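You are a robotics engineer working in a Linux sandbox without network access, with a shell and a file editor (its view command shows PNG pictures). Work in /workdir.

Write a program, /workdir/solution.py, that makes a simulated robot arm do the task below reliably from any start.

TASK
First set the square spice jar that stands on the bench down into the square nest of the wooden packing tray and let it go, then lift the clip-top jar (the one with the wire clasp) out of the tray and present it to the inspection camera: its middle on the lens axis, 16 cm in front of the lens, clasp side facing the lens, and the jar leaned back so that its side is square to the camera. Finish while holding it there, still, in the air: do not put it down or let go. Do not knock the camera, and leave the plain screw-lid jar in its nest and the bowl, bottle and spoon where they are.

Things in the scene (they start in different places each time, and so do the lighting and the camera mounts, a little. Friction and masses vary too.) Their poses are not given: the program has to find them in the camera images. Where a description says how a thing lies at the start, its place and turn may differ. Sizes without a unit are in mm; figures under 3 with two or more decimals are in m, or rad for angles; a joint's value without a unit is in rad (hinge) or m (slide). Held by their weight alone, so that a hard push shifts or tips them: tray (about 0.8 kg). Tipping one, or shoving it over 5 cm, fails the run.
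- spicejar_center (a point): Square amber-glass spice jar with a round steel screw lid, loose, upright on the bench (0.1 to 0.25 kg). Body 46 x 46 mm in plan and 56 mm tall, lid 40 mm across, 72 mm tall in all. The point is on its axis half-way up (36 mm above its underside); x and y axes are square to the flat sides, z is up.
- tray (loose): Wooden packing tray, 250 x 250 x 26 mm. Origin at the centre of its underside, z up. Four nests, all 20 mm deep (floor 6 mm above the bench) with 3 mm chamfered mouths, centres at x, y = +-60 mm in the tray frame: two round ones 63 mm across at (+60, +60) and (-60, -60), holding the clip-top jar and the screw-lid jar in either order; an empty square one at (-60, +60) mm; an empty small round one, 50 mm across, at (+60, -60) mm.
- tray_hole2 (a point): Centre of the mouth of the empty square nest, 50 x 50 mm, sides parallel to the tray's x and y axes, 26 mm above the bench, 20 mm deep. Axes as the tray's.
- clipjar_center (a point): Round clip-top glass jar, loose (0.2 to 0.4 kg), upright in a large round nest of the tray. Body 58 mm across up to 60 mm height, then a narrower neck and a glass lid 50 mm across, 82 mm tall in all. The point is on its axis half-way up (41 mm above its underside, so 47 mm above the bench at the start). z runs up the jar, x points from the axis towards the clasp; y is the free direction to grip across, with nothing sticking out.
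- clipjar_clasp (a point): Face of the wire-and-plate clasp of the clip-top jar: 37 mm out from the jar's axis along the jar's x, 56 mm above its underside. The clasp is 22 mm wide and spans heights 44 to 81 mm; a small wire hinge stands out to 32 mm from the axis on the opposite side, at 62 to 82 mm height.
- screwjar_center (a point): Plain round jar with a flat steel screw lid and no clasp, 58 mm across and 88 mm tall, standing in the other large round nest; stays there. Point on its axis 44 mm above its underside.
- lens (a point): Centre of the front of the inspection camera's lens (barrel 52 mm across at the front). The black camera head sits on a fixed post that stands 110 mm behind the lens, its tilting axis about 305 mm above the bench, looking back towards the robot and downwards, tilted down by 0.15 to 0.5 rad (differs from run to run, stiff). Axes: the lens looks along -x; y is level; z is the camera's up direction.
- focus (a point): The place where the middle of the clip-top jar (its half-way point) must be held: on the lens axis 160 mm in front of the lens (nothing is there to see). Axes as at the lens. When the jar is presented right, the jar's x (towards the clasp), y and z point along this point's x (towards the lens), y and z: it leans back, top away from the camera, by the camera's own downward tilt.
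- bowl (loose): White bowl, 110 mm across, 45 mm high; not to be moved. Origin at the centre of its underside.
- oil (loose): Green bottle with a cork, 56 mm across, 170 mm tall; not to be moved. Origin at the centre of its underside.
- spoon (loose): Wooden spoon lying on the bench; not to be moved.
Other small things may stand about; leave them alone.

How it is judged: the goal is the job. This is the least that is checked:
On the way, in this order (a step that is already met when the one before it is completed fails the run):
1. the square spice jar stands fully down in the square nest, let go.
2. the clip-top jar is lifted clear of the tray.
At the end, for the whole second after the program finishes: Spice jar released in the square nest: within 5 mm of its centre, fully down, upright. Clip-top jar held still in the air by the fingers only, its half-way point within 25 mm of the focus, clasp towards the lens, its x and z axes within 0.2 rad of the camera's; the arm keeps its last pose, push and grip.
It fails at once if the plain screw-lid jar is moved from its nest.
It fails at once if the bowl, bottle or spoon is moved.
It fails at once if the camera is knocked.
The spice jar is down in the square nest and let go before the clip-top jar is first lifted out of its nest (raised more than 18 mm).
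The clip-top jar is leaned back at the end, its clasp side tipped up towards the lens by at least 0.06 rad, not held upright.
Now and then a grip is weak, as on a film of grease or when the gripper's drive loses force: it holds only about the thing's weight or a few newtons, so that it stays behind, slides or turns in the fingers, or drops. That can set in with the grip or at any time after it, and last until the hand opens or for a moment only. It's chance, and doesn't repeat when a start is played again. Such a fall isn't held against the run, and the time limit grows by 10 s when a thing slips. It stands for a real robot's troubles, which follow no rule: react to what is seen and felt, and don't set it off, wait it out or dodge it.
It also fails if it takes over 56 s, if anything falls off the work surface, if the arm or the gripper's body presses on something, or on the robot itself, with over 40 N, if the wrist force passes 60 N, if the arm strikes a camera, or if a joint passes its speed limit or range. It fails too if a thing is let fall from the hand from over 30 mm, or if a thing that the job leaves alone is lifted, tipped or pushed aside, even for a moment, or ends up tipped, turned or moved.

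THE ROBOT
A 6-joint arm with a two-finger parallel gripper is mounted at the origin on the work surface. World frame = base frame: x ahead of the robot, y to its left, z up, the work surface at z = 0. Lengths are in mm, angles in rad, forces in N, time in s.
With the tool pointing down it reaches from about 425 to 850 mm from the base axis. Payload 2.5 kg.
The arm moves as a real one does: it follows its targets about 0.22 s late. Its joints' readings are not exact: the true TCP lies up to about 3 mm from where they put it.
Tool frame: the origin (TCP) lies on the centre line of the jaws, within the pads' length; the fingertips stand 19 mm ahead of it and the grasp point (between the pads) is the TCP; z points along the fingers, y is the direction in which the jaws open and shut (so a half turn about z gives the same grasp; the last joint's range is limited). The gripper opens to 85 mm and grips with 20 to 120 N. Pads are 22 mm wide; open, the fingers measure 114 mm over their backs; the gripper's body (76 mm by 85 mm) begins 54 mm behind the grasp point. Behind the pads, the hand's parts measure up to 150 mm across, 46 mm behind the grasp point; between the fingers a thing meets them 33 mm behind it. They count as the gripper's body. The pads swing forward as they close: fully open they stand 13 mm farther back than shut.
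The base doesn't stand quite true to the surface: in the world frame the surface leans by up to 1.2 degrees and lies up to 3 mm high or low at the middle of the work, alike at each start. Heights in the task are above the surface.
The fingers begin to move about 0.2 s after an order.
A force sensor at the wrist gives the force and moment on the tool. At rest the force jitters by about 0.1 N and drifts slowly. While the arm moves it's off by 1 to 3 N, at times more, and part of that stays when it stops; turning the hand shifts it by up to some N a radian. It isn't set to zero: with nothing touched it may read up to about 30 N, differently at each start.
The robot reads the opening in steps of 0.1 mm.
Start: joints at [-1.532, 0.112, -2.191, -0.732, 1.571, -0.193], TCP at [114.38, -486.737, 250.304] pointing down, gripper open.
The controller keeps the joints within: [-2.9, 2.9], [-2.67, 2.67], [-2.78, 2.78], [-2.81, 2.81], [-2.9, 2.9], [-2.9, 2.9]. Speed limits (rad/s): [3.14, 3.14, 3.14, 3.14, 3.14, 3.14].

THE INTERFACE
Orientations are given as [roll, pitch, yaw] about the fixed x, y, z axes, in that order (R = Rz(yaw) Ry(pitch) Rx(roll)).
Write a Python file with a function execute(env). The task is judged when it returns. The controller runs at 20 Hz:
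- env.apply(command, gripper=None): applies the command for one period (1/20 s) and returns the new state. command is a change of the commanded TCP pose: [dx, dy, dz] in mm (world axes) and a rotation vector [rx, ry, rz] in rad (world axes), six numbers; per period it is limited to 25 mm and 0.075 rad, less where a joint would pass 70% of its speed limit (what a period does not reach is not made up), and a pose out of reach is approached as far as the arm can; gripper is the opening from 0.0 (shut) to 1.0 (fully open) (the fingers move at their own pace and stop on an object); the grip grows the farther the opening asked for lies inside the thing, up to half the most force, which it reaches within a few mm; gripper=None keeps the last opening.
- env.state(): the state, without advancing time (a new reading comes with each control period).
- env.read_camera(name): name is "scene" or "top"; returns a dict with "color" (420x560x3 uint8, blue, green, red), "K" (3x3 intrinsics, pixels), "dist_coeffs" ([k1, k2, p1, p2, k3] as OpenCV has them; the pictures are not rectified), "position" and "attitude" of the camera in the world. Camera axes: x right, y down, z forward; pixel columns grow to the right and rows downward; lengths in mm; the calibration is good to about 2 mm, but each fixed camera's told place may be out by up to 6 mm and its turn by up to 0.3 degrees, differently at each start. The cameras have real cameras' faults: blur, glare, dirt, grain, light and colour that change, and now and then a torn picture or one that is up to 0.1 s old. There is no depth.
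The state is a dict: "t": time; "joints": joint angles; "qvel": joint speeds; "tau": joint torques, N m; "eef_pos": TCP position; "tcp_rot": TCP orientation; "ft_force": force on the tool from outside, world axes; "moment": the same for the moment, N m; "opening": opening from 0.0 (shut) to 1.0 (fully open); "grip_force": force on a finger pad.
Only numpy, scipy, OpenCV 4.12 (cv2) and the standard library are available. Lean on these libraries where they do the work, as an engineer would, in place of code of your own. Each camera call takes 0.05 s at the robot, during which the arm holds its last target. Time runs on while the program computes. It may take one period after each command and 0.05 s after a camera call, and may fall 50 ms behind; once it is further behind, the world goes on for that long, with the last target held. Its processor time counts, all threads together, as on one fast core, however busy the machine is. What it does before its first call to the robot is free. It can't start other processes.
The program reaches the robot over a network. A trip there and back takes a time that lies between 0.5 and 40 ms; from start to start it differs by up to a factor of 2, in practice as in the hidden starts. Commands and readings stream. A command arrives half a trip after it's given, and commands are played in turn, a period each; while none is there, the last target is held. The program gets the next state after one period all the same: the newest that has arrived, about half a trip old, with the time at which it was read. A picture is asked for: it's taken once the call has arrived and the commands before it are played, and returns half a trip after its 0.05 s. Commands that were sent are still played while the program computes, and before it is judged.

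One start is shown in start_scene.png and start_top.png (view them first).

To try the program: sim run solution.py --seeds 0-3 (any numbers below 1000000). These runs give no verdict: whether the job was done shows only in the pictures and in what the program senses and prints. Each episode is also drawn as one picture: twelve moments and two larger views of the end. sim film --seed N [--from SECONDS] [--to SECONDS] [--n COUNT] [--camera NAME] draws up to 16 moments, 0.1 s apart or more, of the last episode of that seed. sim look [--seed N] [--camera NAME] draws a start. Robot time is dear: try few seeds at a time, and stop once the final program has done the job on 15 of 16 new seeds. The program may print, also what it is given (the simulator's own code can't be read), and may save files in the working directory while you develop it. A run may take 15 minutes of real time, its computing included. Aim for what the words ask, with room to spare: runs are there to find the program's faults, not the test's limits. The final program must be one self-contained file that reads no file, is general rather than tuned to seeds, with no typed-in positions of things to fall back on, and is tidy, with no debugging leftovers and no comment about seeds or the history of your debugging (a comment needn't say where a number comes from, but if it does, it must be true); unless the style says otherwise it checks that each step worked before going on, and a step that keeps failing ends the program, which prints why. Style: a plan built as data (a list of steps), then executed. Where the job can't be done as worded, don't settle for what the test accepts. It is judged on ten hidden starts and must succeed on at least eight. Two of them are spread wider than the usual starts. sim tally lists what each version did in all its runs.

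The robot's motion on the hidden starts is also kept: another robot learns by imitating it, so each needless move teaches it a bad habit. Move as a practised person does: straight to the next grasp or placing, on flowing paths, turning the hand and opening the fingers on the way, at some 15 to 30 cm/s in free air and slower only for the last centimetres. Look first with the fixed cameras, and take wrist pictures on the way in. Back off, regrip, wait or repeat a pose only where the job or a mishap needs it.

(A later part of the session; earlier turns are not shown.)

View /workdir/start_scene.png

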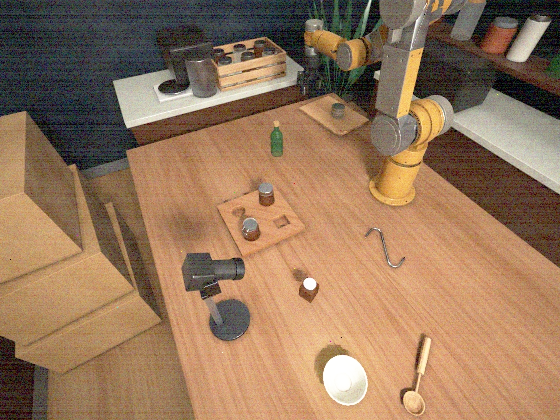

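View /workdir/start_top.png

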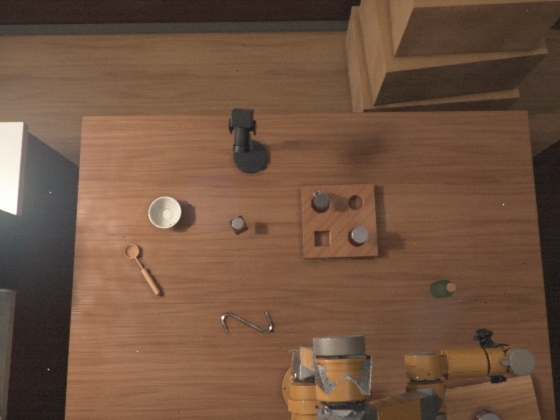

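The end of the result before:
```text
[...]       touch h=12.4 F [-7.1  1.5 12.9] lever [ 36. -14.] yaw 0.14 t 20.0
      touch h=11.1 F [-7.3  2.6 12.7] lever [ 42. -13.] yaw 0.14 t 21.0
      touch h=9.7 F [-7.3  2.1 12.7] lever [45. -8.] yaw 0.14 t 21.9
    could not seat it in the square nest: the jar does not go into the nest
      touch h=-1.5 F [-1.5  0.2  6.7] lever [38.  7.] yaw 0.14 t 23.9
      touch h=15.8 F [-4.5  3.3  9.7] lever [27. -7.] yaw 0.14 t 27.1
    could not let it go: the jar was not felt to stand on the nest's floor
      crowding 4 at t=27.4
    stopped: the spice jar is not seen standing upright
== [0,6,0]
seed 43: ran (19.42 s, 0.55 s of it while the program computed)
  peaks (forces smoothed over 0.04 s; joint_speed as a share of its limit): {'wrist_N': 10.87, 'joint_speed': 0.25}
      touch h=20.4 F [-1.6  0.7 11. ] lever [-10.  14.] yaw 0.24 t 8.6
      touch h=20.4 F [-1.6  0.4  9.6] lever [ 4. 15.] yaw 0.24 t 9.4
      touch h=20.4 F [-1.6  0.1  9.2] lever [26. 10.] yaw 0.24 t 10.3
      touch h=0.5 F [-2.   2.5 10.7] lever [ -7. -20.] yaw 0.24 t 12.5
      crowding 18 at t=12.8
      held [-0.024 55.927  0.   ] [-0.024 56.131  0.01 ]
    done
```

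```bash
cd /workdir && wc -l solution.py && cat solution.py
```

```bash
cd /workdir && cat wrap.py inj.py ren.py lg.py ends.py; ls
```

```text
1051 solution.py
"""Seat the spice jar in the tray's square nest, then present the clip-top jar to the inspection camera.

Models of the things are fitted to their outlines in both fixed cameras. The same fit corrects the
cameras' poses, with the grey cap on the robot's wrist as the link to the arm. The job is the list
PLAN at the end of the file. Lengths are in mm, angles in rad, forces in N.
"""
import itertools
from collections import Counter, namedtuple

import cv2
import numpy as np
from scipy import ndimage
from scipy.interpolate import BSpline
from scipy.optimize import approx_fprime
from scipy.spatial.transform import Rotation, Slerp

cv2.setNumThreads(1)


class Failure(Exception):
    """A step did not work; the message says why."""


class WeakGrip(Failure):
    """The fingers still have the jar, but press on it too little."""


# ---------------------------------------------------------------- geometry

UP = np.array([0.0, 0.0, 1.0])


def turn(x=0.0, y=0.0, z=0.0):
    """The rotation matrix of a rotation vector."""
    return cv2.Rodrigues(np.array([x, y, z], float))[0]


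def wrap(angle, period=2 * np.pi):
    return (angle + period / 2) % period - period / 2


def bearing(vector):
    return np.arctan2(vector[1], vector[0])


def box(xs, ys, zs):
    return np.array(list(itertools.product(xs, ys, zs)), float)


def drum(radius, ends, axis="z"):
    """The rim points of a cylinder about the z or the x axis."""
    a = np.linspace(0, 2 * np.pi, 32, endpoint=False)
    points = np.vstack([np.c_[radius * np.cos(a), radius * np.sin(a), np.full(32, end)] for end in ends])
    return points if axis == "z" else points[:, [2, 0, 1]]


def wire(*corners):
    """Points about every 2 mm along a bent wire."""
    return np.vstack([np.linspace(a, b, int(np.linalg.norm(np.subtract(b, a)) / 2), endpoint=False)
                      for a, b in zip(corners, corners[1:])])


# ---------------------------------------------------------------- shapes

# A part is a convex solid fixed in a frame. Its channel is the picture channel in which it stands
# out; a part without one only hides others. Lists of parts run from near the cameras to far.
# Sizes are as the parts appear in their channels, which can be a little off their true ones.
Part = namedtuple("Part", "frame solid channel weight", defaults=(None, 1.0))

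LENS_AXIS = np.array([0.0, 0.0, 3.5])       # in the frame of the camera's head, on its tilting axis
FOCUS = LENS_AXIS + (-90 - 160, 0, 0)
PIVOT_HEIGHT = 305.0
FOOT = np.array([-17.5, 0.0, 0.0])          # in the frame of the stand, below the tilting axis
SQUARE_NEST, SMALL_NEST = np.array([-60.0, 60.0, 0.0]), np.array([60.0, -60.0, 0.0])
NEST_FLOOR, NEST_DEPTH = 6.0, 20.0

SPICE_BODY = box((-22.3, 22.3), (-22.3, 22.3), (0, 56))
CLIP_LID = drum(23.9, (64.5, 81.7))
CLASP = np.vstack([wire((24, -9, 80), (35, -9, 70), (35, -9, 46), (35, 9, 46), (35, 9, 70), (24, 9, 80)),
                   wire((36, -9, 60), (36, 9, 60)), wire((36, -9, 53), (36, 9, 53)),
                   wire((-24, 0, 81), (-31, 0, 76), (-31, 0, 63))])
CAMERA = [
    Part("stand", box((-24, 24), (-40, 40), (262, 308))),
    Part("head", box((-13, 33.3), (-29, 29), (-26, 24.7)) + LENS_AXIS, "black", 0.4),
    Part("head", drum(21.6, (-78, -13), "x") + LENS_AXIS, "black", 0.4),
    Part("head", drum(26, (-87.5, -78), "x") + LENS_AXIS, "black", 0.4),
    Part("stand", drum(12, (8, 260)) + (18, 0, 0)),
    Part("stand", drum(57.3, (0, 11)) + FOOT, "neutral", 0.4),
]
JAR_PARTS = {
    "spice": [Part("spice", drum(19.1, (69.2, 71.6)), "grey"), Part("spice", SPICE_BODY, "dark")],
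    "screw": [Part("screw", drum(27.2, (86.1, 87.9)), "grey"), Part("screw", drum(31.4, (17, 58)), "dark")],
    "clip": [Part("clip", box((26, 37), (-11, 11), (44, 81))), Part("clip", CLIP_LID, "grey"),
             Part("clip", drum(31.4, (17, 50)), "dark")],
}
TRAY = [Part("tray", box((-125, 125), (-125, 125), (0, 26)), "color", 0.4)]
THINGS = CAMERA + JAR_PARTS["spice"] + JAR_PARTS["screw"] + JAR_PARTS["clip"] + TRAY
WRIST_CAP = drum(30.9, (-261.1, -239.1))
HELD_CLIP = [Part("held", box((26, 38), (-12, 12), (43, 81))), Part("held", CLIP_LID),
             Part("held", drum(28.5, (2, 58)), "dimming")]


def gripper_parts(frame, opening):
    half = opening / 2
    solids = [drum(44, (-200, -52))]
    for side in (-1, 1):
        solids += [box((-12, 12), (side * half, side * (half + 14)), (-22, 18)),
                   box((-19, 19), (side * (half - 6), side * (half + 38)), (-60, -20))]
    return [Part(frame, solid) for solid in solids]


def hiding(parts):
    return [part._replace(channel=None) for part in parts]


# ---------------------------------------------------------------- pictures

class Picture:
    """Several frames of one camera merged into one, and the channels derived from it."""

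    def __init__(self, name, frames):
        self.name = name
        self.K, self.dist = np.asarray(frames[0]["K"]), frames[0]["dist_coeffs"]
        self.position = np.asarray(frames[0]["position"], float)
        self.attitude = Rotation.from_euler("xyz", frames[0]["attitude"]).as_matrix()
        self.color = np.mean([frame["color"] for frame in frames], axis=0, dtype=np.float32)
        blue, _, red = cv2.split(self.color)
        wood = np.median(red[::4, ::4] / (blue[::4, ::4] + 1))
        soft = np.log(cv2.GaussianBlur(self.color, (0, 0), 0.7) + 8)
        self.greyness, self.darkness = soft[..., 0] - soft[..., 2], -soft[..., 2]
        self.greenness = soft[..., 1] - (soft[..., 0] + soft[..., 2]) / 2
        self.channel = {"color": self.color, "grey": wood * blue - red, "dark": -red,
                        "neutral": 100 * self.greyness, "black": 50 * (self.greyness + self.darkness)}

    def project(self, points, error):
        """Pixels of world points; error is the camera's shift and turn from its told pose."""
        q = (points - self.position - error[:3]) @ (turn(*error[3:]) @ self.attitude)
        xy = q[..., :2] / q[..., 2:]
        r2 = (xy * xy).sum(-1, keepdims=True)
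        return xy * (1 + r2 * (self.dist[0] + r2 * self.dist[1])) * np.diag(self.K)[:2] + self.K[:2, 2]


def sample(image, pixels):
    """The image's values at an array of pixel positions."""
    flat = pixels.astype(np.float32).reshape(len(pixels), -1, 2)
    values = cv2.remap(image, flat, None, cv2.INTER_LINEAR, borderMode=cv2.BORDER_REPLICATE)
    return values.reshape(pixels.shape[:-1] + image.shape[2:])


def outline(pixels, spacing=2.0):
    """Points along the convex hull of pixels, each as a blend of the pixels, and their outward normals."""
    hull = cv2.convexHull(pixels.astype(np.float32), returnPoints=False)[:, 0]
    after = np.roll(hull, -1)
    sides = pixels[after] - pixels[hull]
    lengths = np.linalg.norm(sides, axis=1) + 1e-9
    ends = np.cumsum(lengths)
    along = np.arange(spacing / 2, ends[-1], spacing)
    side = np.searchsorted(ends, along)
    rest = (ends[side] - along) / lengths[side]
    blend = np.zeros((len(along), len(pixels)))
    blend[np.arange(len(along)), hull[side]] = rest
    blend[np.arange(len(along)), after[side]] = 1 - rest
    return blend, np.c_[sides[side, 1], -sides[side, 0]] / lengths[side, None]


def outside(points, pixels):
    """About how far points lie outside the convex hull of pixels (negative inside)."""
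    hull = cv2.convexHull(pixels.astype(np.float32))[:, 0]
    sides = np.roll(hull, -1, 0) - hull
    normals = np.c_[sides[:, 1], -sides[:, 0]] / (np.linalg.norm(sides, axis=1, keepdims=True) + 1e-9)
    return (points @ normals.T - (hull * normals).sum(1)).max(-1)


def find_edges(image, pixels, normals, reach):
    """For each pixel, how far along its normal the image steps down most, and by how much."""
    offsets = np.arange(-reach - 1, reach + 1.01, 0.5)
    tangents = normals[:, ::-1] * (1, -1)
    grid = (pixels[:, None, None] + offsets[:, None, None] * normals[:, None, None]
            + np.array([-1.0, 0.0, 1.0])[:, None] * tangents[:, None, None])
    profile = sample(image, grid).mean(2)
    drop = profile[:, :-2] - profile[:, 2:]
    if drop.ndim == 3:
        drop = np.linalg.norm(drop, axis=2)
    offsets = offsets[1:-1]
    best = 1 + np.argmax((drop * np.exp(-0.5 * (offsets / reach) ** 2))[:, 1:-1], axis=1)
    a, b, c = (drop[np.arange(len(drop)), best + k] for k in (-1, 0, 1))
    shift = np.clip(0.5 * (c - a) / np.maximum(2 * b - a - c, 1e-6), -1, 1)
    return offsets[best] + 0.5 * shift, np.maximum(b, 0)


# ---------------------------------------------------------------- the scene model

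Edges = namedtuple("Edges", "picture frame points normals targets weights")

CELL = 4.0
GRID = np.dstack(np.meshgrid(np.arange(150, 980, CELL), np.arange(-640, 660, CELL), indexing="ij"))


class Scene:
    """Poses of the things and errors of the cameras, fitted together to edges in the pictures.

    values holds, by name:
      top, scene                the camera's shift and turn from its told pose
      bench                     its height 500 mm ahead of the base, and its slopes along x and y
      arm                       the true TCP less the one read
      tray, spice, clip, screw  x, y, yaw and the height of the underside above the bench
      stand                     x, y, yaw and the downward tilt of the head
      held                      the jar in the hand: its shift along the tool's x, the depth of its
                                underside beyond the TCP, and its pitch about the jaws' axis
    """

    PRIORS = {  # mean and spread
        "top": (np.zeros(6), [3.0] * 3 + [0.0025] * 3),
        "scene": (np.zeros(6), [3.0] * 3 + [0.0025] * 3),
        "bench": (np.array([2.0, 0.0064, -0.0143]), [1.5, 0.002, 0.002]),
        "arm": (np.zeros(3), [1.2] * 3),
    }
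    # Which entries of the values a fit of the whole scene moves.
    UNKNOWNS = {"top": range(6), "scene": range(6), "bench": range(3), "arm": range(3), "stand": range(4),
                "tray": range(3), "spice": range(3), "clip": range(2), "screw": range(2)}

    def __init__(self):
        self.values = {name: mean.copy() for name, (mean, _) in self.PRIORS.items()}
        self.edges = {}
        self.hands = {}     # frame: the hand's pose as read when a picture was taken
        self.nests = {}     # jar: the centre of the nest it stands in, in the tray's frame
        self.background = None  # the scene camera's first picture, and the parts in it that will be moved

    def height(self, xy, values=None):
        bench = (values or self.values)["bench"]
        return bench[0] + (np.asarray(xy) - (500, 0)) @ bench[1:]

    def level(self, yaw, values=None):
        """The attitude of a thing that stands on the bench."""
        bench = (values or self.values)["bench"]
        return turn(bench[2], -bench[1]) @ turn(z=yaw)

    def pose(self, frame, values=None):
        """Rotation and origin of a frame in the world."""
        values = values or self.values
        if frame in self.hands:
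            rotation, origin = self.hands[frame]
            return rotation, origin + values["arm"]
        if frame == "held":
            rotation, origin = self.pose("holding", values)
            attitude, offset = in_hand(values["held"])
            return rotation @ attitude, origin + rotation @ offset
        x, y, yaw, last = values["stand" if frame == "head" else frame]
        rotation, origin = self.level(yaw, values), np.array([x, y, self.height((x, y), values)])
        if frame == "head":
            return rotation @ turn(y=-last), origin + PIVOT_HEIGHT * rotation[:, 2]
        return rotation, origin if frame == "stand" else origin + last * rotation[:, 2]

    def in_tray(self, point):
        """A world point in the tray's frame."""
        rotation, origin = self.pose("tray")
        return (point - origin) @ rotation

    def pixels(self, picture, frame, points, values=None):
        values = values or self.values
        rotation, origin = self.pose(frame, values)
        return picture.project(points @ rotation.T + origin, values[picture.name])

    def plan_view(self, picture, image, height):
        """The image as it lies on a level above the bench, on the cells of GRID."""
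        points = np.dstack([GRID, self.height(GRID) + height])
        return sample(image, picture.project(points, self.values[picture.name]))

    def visible_outlines(self, picture, parts, values=None):
        """For each part with a channel: its index, and its unhidden outline's points, pixels and normals."""
        poses = {frame: self.pose(frame, values) for frame in {part.frame for part in parts}}
        error = (values or self.values)[picture.name]
        drawn = [picture.project(part.solid @ poses[part.frame][0].T + poses[part.frame][1], error) for part in parts]
        for i, part in enumerate(parts):
            if part.channel:
                blend, normals = outline(drawn[i])
                pixels = blend @ drawn[i]
                seen = ((pixels > 3) & (pixels < np.array(picture.color.shape[1::-1]) - 4)).all(1)
                for j, other in enumerate(parts):
                    if j < i or (j > i and (other.frame, other.channel) == (part.frame, part.channel)):
                        seen &= outside(pixels, drawn[j]) > 1.0
                yield i, blend[seen] @ part.solid, pixels[seen], normals[seen]

    def contrast(self, pictures, parts, values=None):
        """How well the pictures show edges along the parts' outlines."""
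        return sum(np.sqrt(find_edges(picture.channel[parts[i].channel], pixels, normals, 1.0)[1]).mean()
                   for picture in pictures for i, _, pixels, normals in self.visible_outlines(picture, parts, values)
                   if len(pixels) > 3)

    def choose(self, name, candidates, score):
        self.values[name] = max(candidates, key=lambda candidate: score({**self.values, name: candidate}))

    def trace(self, picture, parts, reach):
        """Find the edges within reach pixels of the parts' outlines."""
        for i, points, pixels, normals in self.visible_outlines(picture, parts):
            part = parts[i]
            self.edges.pop((picture, part.frame, i), None)
            if len(points) > 3:
                offset, step = find_edges(picture.channel[part.channel], pixels, normals, reach)
                weights = part.weight * np.minimum(step / (np.percentile(step, 60) + 1), 1) / np.hypot(1, 3 * offset / reach)
                self.edges[picture, part.frame, i] = Edges(picture, part.frame, points, normals,
                                                           (pixels * normals).sum(1) + offset, weights)

    def solve(self, unknowns):
        """One Gauss-Newton step of the unknowns towards the edges found."""
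        slots = [(name, i) for name, entries in unknowns.items() for i in entries]
        frames = {edges.frame for edges in self.edges.values()}
        groups = [[edges for edges in self.edges.values() if edges.picture.name == name] for name in ("top", "scene")]
< truncated lines 310-770 >
...eir centres in the tool's frame, their radii and their half heights.
        hand = [(0, 0, -85, 45, 31), (0, 0, -150, 42, 35), (0, 0, -225, 38, 40)]
        hand += [(0, sign * y, z, radius, half) for sign in (-1, 1)
                 for y, z, radius, half in ((side, 0, 12, 18), (side + 8, -40, 22, 20))]
        if self.held is not None:
            hand.append((0, 0, self.held[1] - 30, JARS[jar].radius, 30))
        hand, things = np.array(hand, float), self.obstacles(jar)
        centres = (positions[:, None] + hand[:, :3] @ rotations.transpose(0, 2, 1))[:, :, None]
        across = np.linalg.norm(centres[..., :2] - things[:, :2], axis=-1) - things[:, 2] - hand[:, 3:4]
        above = np.maximum(centres[..., 2] - things[:, 4], things[:, 3] - centres[..., 2]) - hand[:, 4:5]
        gaps = np.hypot(np.maximum(across, 0), np.maximum(above, 0)) + np.minimum(np.maximum(across, above), 0)
        return np.maximum(MARGIN - gaps.min((1, 2)), 0)

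    def travel(self, rotation, position, jar, rise=0.0, drop=0.0, opening=None, end_speed=0.0):
        """Move to a pose in the world, on the shortest of a few paths that keeps clear of things."""
        arm = self.arm
        start, end = (arm.rotation, arm.position), (rotation, position - self.scene.values["arm"])
        options = []
        for detour, lift, inward in sorted((lift + inward / 2, lift, inward)
                                           for lift in (0, 20, 45, 75, 120) for inward in (0, 50, 110, 190)):
            if options and min(option[0] for option in options) <= detour:
                break
            path = make_path(start, end, rise, drop, lift, inward)
            # Straight above its two ends every path is the same.
            between = np.flatnonzero(np.min([np.linalg.norm((path.positions - pose[1])[:, :2], axis=1)
                                             for pose in (start, end)], axis=0) > 6)[::3]
            crowding = np.zeros(1) if len(between) == 0 else self.crowding(
                path.positions[between], path.rotations[between].as_matrix(), opening or arm.opening, jar)
            options.append((detour + 15 * (crowding.max() + crowding.mean()), path))
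        arm.follow(min(options, key=lambda option: option[0])[1], opening, end_speed)

    def hand_pose_for(self, attitude, origin):
        """The pose of the hand that gives the held jar this attitude and origin."""
        relative, offset = in_hand(self.held)
        rotation = attitude @ relative.T
        return rotation, origin - rotation @ offset

    def grasp_pose(self, jar, quarter=0):
        rotation, origin = self.scene.pose(jar)
        return rotation @ turn(z=quarter * np.pi / 2) @ DOWN, origin + JARS[jar].grip * rotation[:, 2]

    def grasp(self, jar, rotation, position):
        """Go down round a jar and close on it; close once more if the grip is weak."""
        arm, size = self.arm, JARS[jar]
        if self.put_back:
            self.travel(rotation, position, jar)
        else:
            self.travel(rotation, position, jar, rise=40 * (arm.position[2] < 110), drop=44, opening=size.opening)
        self.put_back = False
        arm.settle(4.0)
        for _ in range(2):
            for _ in range(4):
                arm.step(opening=0.0)
            rotation, origin = arm.pose
            if self.wrist_look_due:     # the arm stands still anyway while the fingers close
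                see_wrist(self.scene, arm.look(2), (rotation, origin))
                self.wrist_look_due = False
            for _ in range(14):
                before = arm.opening
                arm.step()
                if abs(arm.opening - before) < 0.3 and arm.opening < size.width + 4:
                    break
            if abs(arm.opening - size.width) > 5:
                break
            if arm.state["grip_force"] > FIRM_GRIP:
                shift, _, depth = (self.scene.pose(jar)[1] - origin - self.scene.values["arm"]) @ rotation
                self.held = np.array([shift, depth, 0.0])
                arm.width, arm.needs_firm_grip = arm.opening, True
                return
            arm.open_to(size.opening, size.width + 8)
        raise Failure(f"the fingers closed to {arm.opening:.0f} mm with {arm.state['grip_force']:.0f} N")

    # ---- the steps

    def look_over_bench(self, _):
        pictures = self.arm.look(6)
        self.scene = survey(pictures)
        see_wrist(self.scene, pictures[:1], self.arm.pose)
        self.bystanders = find_bystanders(self.scene, pictures[0])
        self.room = find_room(self.scene, pictures[0])

    def grasp_spice(self, jar):
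        """Of the four ways to grip the jar and to seat it, take those with least turning and most room."""
        tray, origin = self.scene.pose("tray")
        options = []
        for pick, place in itertools.product(range(4), repeat=2):
            rotation, position = self.grasp_pose(jar, pick)
            poses = [(self.arm.rotation, self.arm.position), (rotation, position),
                     (tray @ turn(z=place * np.pi / 2), origin + tray @ SQUARE_NEST), self.grasp_pose("clip")]
            angles = np.array([wrist_angle(*pose) for pose in poses])
            column = position + np.arange(0, 80, 10)[:, None] * UP
            crowding = self.crowding(column, np.array([rotation] * len(column)), JARS[jar].opening, jar).max()
            if np.abs(angles[1:3]).max() < WRIST_LIMIT - 0.2:
                options.append((np.abs(np.diff(angles)) @ (0.3, 1.0, 0.8) + 0.15 * crowding, pick, place))
        _, pick, self.quarter = min(options)
        self.grasp(jar, *self.grasp_pose(jar, pick))

    def seat_spice(self, jar):
        """Carry the jar over and lower it into the nest; if it meets the rim, edge away from where it touches."""
        arm = self.arm
        tray, origin = self.scene.pose("tray")
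        floor = origin + tray @ (SQUARE_NEST + NEST_FLOOR * UP)
        rotation, position = self.hand_pose_for(tray @ turn(z=self.quarter * np.pi / 2), floor)
        position -= SEATING_BIAS * rotation[:, 0]
        above = position + (NEST_DEPTH + 5) * UP
        try:
            self.travel(rotation, above, jar, rise=32, drop=16, end_speed=CREEP)
        except WeakGrip:
            if np.linalg.norm((arm.position - above)[:2]) > 110 or arm.opening < JARS[jar].width - 3:
                raise
            arm.width = arm.opening     # the nest is the nearest place to set it down
            self.travel(rotation, above, jar, drop=np.clip(arm.position[2] - above[2], 0, 16), end_speed=CREEP)
        arm.needs_firm_grip = False     # from here a jar that slides goes where it is meant to
        bottom = position[2] - self.scene.values["arm"][2]
        rim = None
        for _ in range(6):
            touch = arm.lower(bottom - 7)
            if touch is None:
                return
            height, load = touch
            # Force and moment give the point of the underside that bears: lever / load[2] from its centre.
            reach = SENSOR_BEHIND + self.held[1]
            lever = np.array([-reach * load[0] - 1000 * load[4], -reach * load[1] + 1000 * load[3], 0])
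            at_edge = np.linalg.norm(lever) > 12 * load[2]
            lowest_rim = bottom + NEST_DEPTH - 2.5 if rim is None else rim - 10
            if height < lowest_rim or not at_edge:
                self.scene.values[jar] = np.r_[floor[:2], self.scene.values["tray"][2], NEST_FLOOR]
                self.seated = abs(height - bottom) < 8
                return
            rim = height if rim is None else rim
            arm.edge_over(-2.2 * lever / np.linalg.norm(lever))
        raise Failure("the jar does not go into the nest")

    def let_go(self, jar):
        """Open the fingers. If touch has left the seat in doubt, the remedy has a look at it."""
        if self.held is not None:
            self.arm.open_to(FULL_OPENING, JARS[jar].width + 4)
            self.held = None
        if not self.seated:
            raise Failure("the jar was not felt to stand on the nest's floor")

    def grasp_clip(self, jar):
        rotation, position = self.grasp_pose(jar)
        if abs(wrist_angle(rotation, position)) > WRIST_LIMIT:
            raise Failure("the clasp faces where the wrist cannot turn")
        self.grasp(jar, rotation, position)

    def present(self, jar):
        """Bring the jar to the focus and look at it there; make up once for a move in the fingers."""
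        arm = self.arm
        head, pivot = self.scene.pose("head")
        underside = pivot + head @ (FOCUS - JARS[jar].height / 2 * UP)
        for rise in (45, 0):
            self.travel(*self.hand_pose_for(head, underside), jar, rise=rise)
            arm.settle(1.5)
            expected = self.held
            self.held = see_held_jar(self.scene, arm.look(3, ["scene"])[0], arm.pose, arm.opening, expected)
            arm.step()
            if arm.weak_periods:
                raise WeakGrip("the grip went weak")
            if abs(self.held[1] - expected[1]) < 10 and abs(self.held[2] - expected[2]) < 0.08:
                return
        raise Failure("the jar keeps moving in the fingers")

    # ---- after a mishap

    def holds(self, jar):
        return self.held is not None and self.arm.opening > JARS[jar].width - 16

    def nearest_free_spot(self, jar):
        """The nearest place on the bare bench with room to stand the jar and to pick it up again."""
        things = self.obstacles(jar)
        cells = np.dstack([GRID, self.scene.height(GRID)])
        reach = np.linalg.norm(GRID, axis=-1)
        spare = np.min([self.room - 50, np.abs(self.scene.in_tray(cells)[..., :2]).max(-1) - 185, reach - 460, 700 - reach,
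                        (np.linalg.norm(GRID[..., None, :] - things[:, :2], axis=-1) - things[:, 2]).min(-1) - 85], axis=0)
        cost = np.linalg.norm(GRID - self.arm.position[:2], axis=-1) - 20 * np.minimum(spare, 0)
        return cells[np.unravel_index(np.argmin(cost), cost.shape)]

    def set_down(self, jar):
        """If the jar is still in the fingers, stand it on the nearest good place; then open them."""
        arm, size = self.arm, JARS[jar]
        arm.needs_firm_grip = self.put_back = False
        tray, origin = self.scene.pose("tray")
        homes = [self.scene.pose(jar)[1]] + [origin + tray @ (SQUARE_NEST + NEST_FLOOR * UP)] * (jar == "spice")
        near = [np.linalg.norm((arm.position - home)[:2]) < 30 for home in homes]
        spot = homes[near.index(True)] if any(near) else None
        for _ in range(3):
            if not self.holds(jar):
                break
            spot = self.nearest_free_spot(jar) if spot is None else spot
            arm.width = arm.opening
            if arm.opening < size.width - 4:    # it hangs by its lid
                self.held[1] = size.grip + 30
            rotation, position = self.hand_pose_for(self.scene.level(bearing(arm.rotation[:, 0])), spot)
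            try:
                if np.linalg.norm((arm.position - position)[:2]) < 35:
                    height = min(arm.position[2], position[2] + 26 + NEST_DEPTH * any(near))
                    self.travel(rotation, np.r_[position[:2], height + self.scene.values["arm"][2]], jar)
                else:
                    self.travel(rotation, position + 22 * UP, jar, rise=20 * (arm.position[2] < 130), drop=25, end_speed=CREEP)
                arm.lower(spot[2] + size.grip - 4)
            except Failure as failure:
                print(f"while setting the {size.name} down: {failure}")
            else:
                self.put_back = near[0]
                break
        else:
            if self.holds(jar):
                raise Failure(f"the {size.name} cannot be set down")
        self.held = None
        arm.open_to(size.opening, size.width + 10)

    def look_again(self, jar):
        """Unless the jar was put back, move the arm out of the cameras' way and find it."""
        if self.put_back:
            return
        arm, scene = self.arm, self.scene
        tray = scene.pose("tray")[1]
        near_tray = np.linalg.norm((arm.position - tray)[:2]) < 260
        aside = min(bearing(arm.position), bearing(tray) if near_tray else np.pi) - 0.55
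        position = np.array([480 * np.cos(aside), 480 * np.sin(aside), 230.0])
        yaw = aside - 0.22 - np.clip(wrist_angle(arm.rotation, arm.position), -2, 2)
        self.travel(scene.level(yaw) @ DOWN, position, jar, rise=50 * (arm.position[2] < 170))
        arm.settle(3.0)
        pictures = arm.look(5)
        self.wrist_look_due = False
        if near_tray:
            nest = np.r_[60 * np.sign(scene.in_tray(scene.pose("screw")[1])[:2]), NEST_FLOOR]
            scene.forget()
            scene.nests["screw"] = nest
            scene.fit(pictures, hiding(CAMERA) + JAR_PARTS["screw"] + TRAY, {"tray": range(3), "screw": range(2)}, (4, 3, 2, 1.5))
            if jar == "spice":
                rotation, origin = scene.pose("tray")
                scene.values["clip"][:2] = (origin + rotation @ (nest * (-1, -1, 1)))[:2]
        find_again(scene, pictures, jar)
        if jar == "spice":
            x, y, z = scene.in_tray(scene.pose(jar)[1]) - SQUARE_NEST
            self.seated = np.hypot(x, y) < 7 and z < NEST_FLOOR + 6


# ---------------------------------------------------------------- the plan

# After a failed step, its remedy is carried out and the plan resumes at the step named by resume.
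# A step whose skip holds is passed over.
Step = namedtuple("Step", "name action jar remedy resume skip", defaults=(lambda job: False,))

START_OVER = (Job.set_down, Job.look_again)
PLAN = [
    Step("look over the bench", Job.look_over_bench, None, (), "look over the bench"),
    Step("grasp the spice jar", Job.grasp_spice, "spice", START_OVER, "grasp the spice jar", lambda job: job.seated),
    Step("seat it in the square nest", Job.seat_spice, "spice", START_OVER, "grasp the spice jar", lambda job: job.seated),
    Step("let it go", Job.let_go, "spice", START_OVER, "grasp the spice jar"),
    Step("grasp the clip-top jar", Job.grasp_clip, "clip", START_OVER, "grasp the clip-top jar"),
    Step("present it to the camera", Job.present, "clip", START_OVER, "grasp the clip-top jar"),
]
TRIES = 6


def execute(env):
    job = Job(env)
    failures = Counter()
    index = 0
    while index < len(PLAN):
        step = PLAN[index]
        try:
            if not step.skip(job):
                step.action(job, step.jar)
            index += 1
        except Failure as failure:
            print(f"could not {step.name}: {failure}")
            try:
                for action in step.remedy:
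                    action(job, step.jar)
            except Failure as reason:
                print(f"stopped: {reason}")
                return
            failures[step.name] += 1
            if failures[step.name] == TRIES:
                print(f"stopped: the step failed {TRIES} times")
                return
            index = [other.name for other in PLAN].index(step.resume)
    print("done")
```

```text

_execute = execute
_jobs = []
_init = Job.__init__
def _i(s, env): _init(s, env); _jobs.append(s)
Job.__init__ = _i
_lower = Arm.lower
def _l(s, lowest):
    r = _lower(s, lowest)
    if r is None: print("  no touch", round(s.state['t'], 1))
    else:
        l = r[1]; print("  touch h=%.1f" % (r[0] - lowest - 7), "F", l[:3].round(1), "lever", (np.array([-231 * l[0] - 1000 * l[4], -231 * l[1] + 1000 * l[3]]) / l[2]).round(), "yaw %.2f" % bearing(s.rotation[:, 0]), "t", round(s.state['t'], 1))
    return r
Arm.lower = _l
_shj = see_held_jar
def see_held_jar(*a):
    r = _shj(*a); print("  held", a[-1], r); return r
_fol = Arm.follow
def _f(s, path, opening=None, end_speed=0.0):
    j = _jobs[0]; jar = "clip" if j.seated else "spice"
    c = j.crowding(path.positions[::3], path.rotations[::3].as_matrix(), opening or s.opening, jar).max()
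    if c > 3: print("  crowding %.0f at t=%.1f" % (c, s.state['t']))
    _fol(s, path, opening, end_speed)
Arm.follow = _f
def execute(env):
    import pickle, uuid, traceback
    np.set_printoptions(precision=3, suppress=True, linewidth=250)
    log = []
    class E:
        def state(s): return env.state()
        def apply(s, c, g=None):
            g = _inject(env, _jobs[0], g)
            st = env.apply(c, g)
            if globals().get('_S', {}).get('fake'): st = dict(st, grip_force=6.0)
            log.append(('a', np.array(c), g, st)); return st
        def read_camera(s, n):
            f = env.read_camera(n); log.append(('c', n, f, env.state())); return f
    try: _execute(E())
    except Exception: print(traceback.format_exc())
    for n in ('top', 'top'): E().read_camera(n)
    f = 'data/tmp_%s.pkl' % uuid.uuid4().hex[:8]
    pickle.dump(log, open(f, 'wb')); print('SAVED', f)
def _inject(env, job, g): return g

_S = {'t0': None, 'done': False, 'last': 1.0}
def _inject(env, job, g):
    jar, delay, dur, mm = MODE
    if g is not None: _S['last'] = g
    if _S['done']: return g
    t = env.state()['t']
    if _S['t0'] is None and job.held is not None and (job.arm.opening > 50) == (jar == 'clip') and job.arm.needs_firm_grip: _S['t0'] = t
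    if _S['t0'] is None or t < _S['t0'] + delay: return g
    if t > _S['t0'] + delay + dur or (g is not None and g > 0.5):
        _S['done'] = True; _S['fake'] = False; print('  inject over', round(t, 1)); return _S['last']
    _S['fake'] = mm is None
    return g if mm is None else mm / 85
import sys,re,os
pre=sys.argv[1]
for l in sys.stdin:
    m=re.match(r'seed (\d+)',l)
    if m: s=int(m.group(1))
    m=re.search(r'SAVED (\S+)',l)
    if m: os.rename(m.group(1),'data/%s%03d.pkl'%(pre,s))
    else: print(l,end='')
import pickle,sys,numpy as np
np.set_printoptions(precision=2,suppress=True,linewidth=200)
log=pickle.load(open(sys.argv[1],'rb')); a,b=float(sys.argv[2]),float(sys.argv[3]); k=int(sys.argv[4]) if len(sys.argv)>4 else 1
for e in log[::k]:
    s=e[3]
    if a<=s['t']<=b: print(e[0],round(s['t'],2),s['eef_pos'].round(1),(e[1][:3]*20).round() if e[0]=='a' else '',s['tcp_rot'],s['ft_force'],s['moment'],round(s['opening']*85,1),round(s['grip_force'],1))
import sys,glob,cv2,numpy as np,os
from util import grid
o=[]
for k in sys.argv[1:]:
    f=max(glob.glob('pics/film_*_%s.png'%k),key=os.path.getmtime); im=cv2.imread(f)[675:]
    a=np.hstack([im[70:300,170:470],im[130:360,730:1030]]); a=cv2.resize(a,None,fx=1.6,fy=1.6,interpolation=cv2.INTER_CUBIC)
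    cv2.putText(a,k,(5,25),0,0.8,(255,255,255),2);o.append(a)
cv2.imwrite('pics/fin.png',grid(o,2))
D.json
cap.py
d1.py
d2.py
d3.py
data
dev.py
dims.py
dims2.py
ends.py
fin.py
i104.py
i206.py
i30.py
i31.py
i32.py
i33.py
i34.py
i35.py
i36.py
i37.py
i38.py
i39.py
i40.py
i41.py
i42.py
i43.py
inj.py
lg.py
mot.py
p2.py
pics
probe.py
ren.py
solution.py
start_scene.png
start_top.png
t1.py
t10.py
t11.py
t12.py
t13.py
t14.py
t15.py
t16.py
t2.py
t3.py
t4.py
t5.py
t6.py
t7.py
t8.py
t9.py
util.py
vis.py
wrap.py
```

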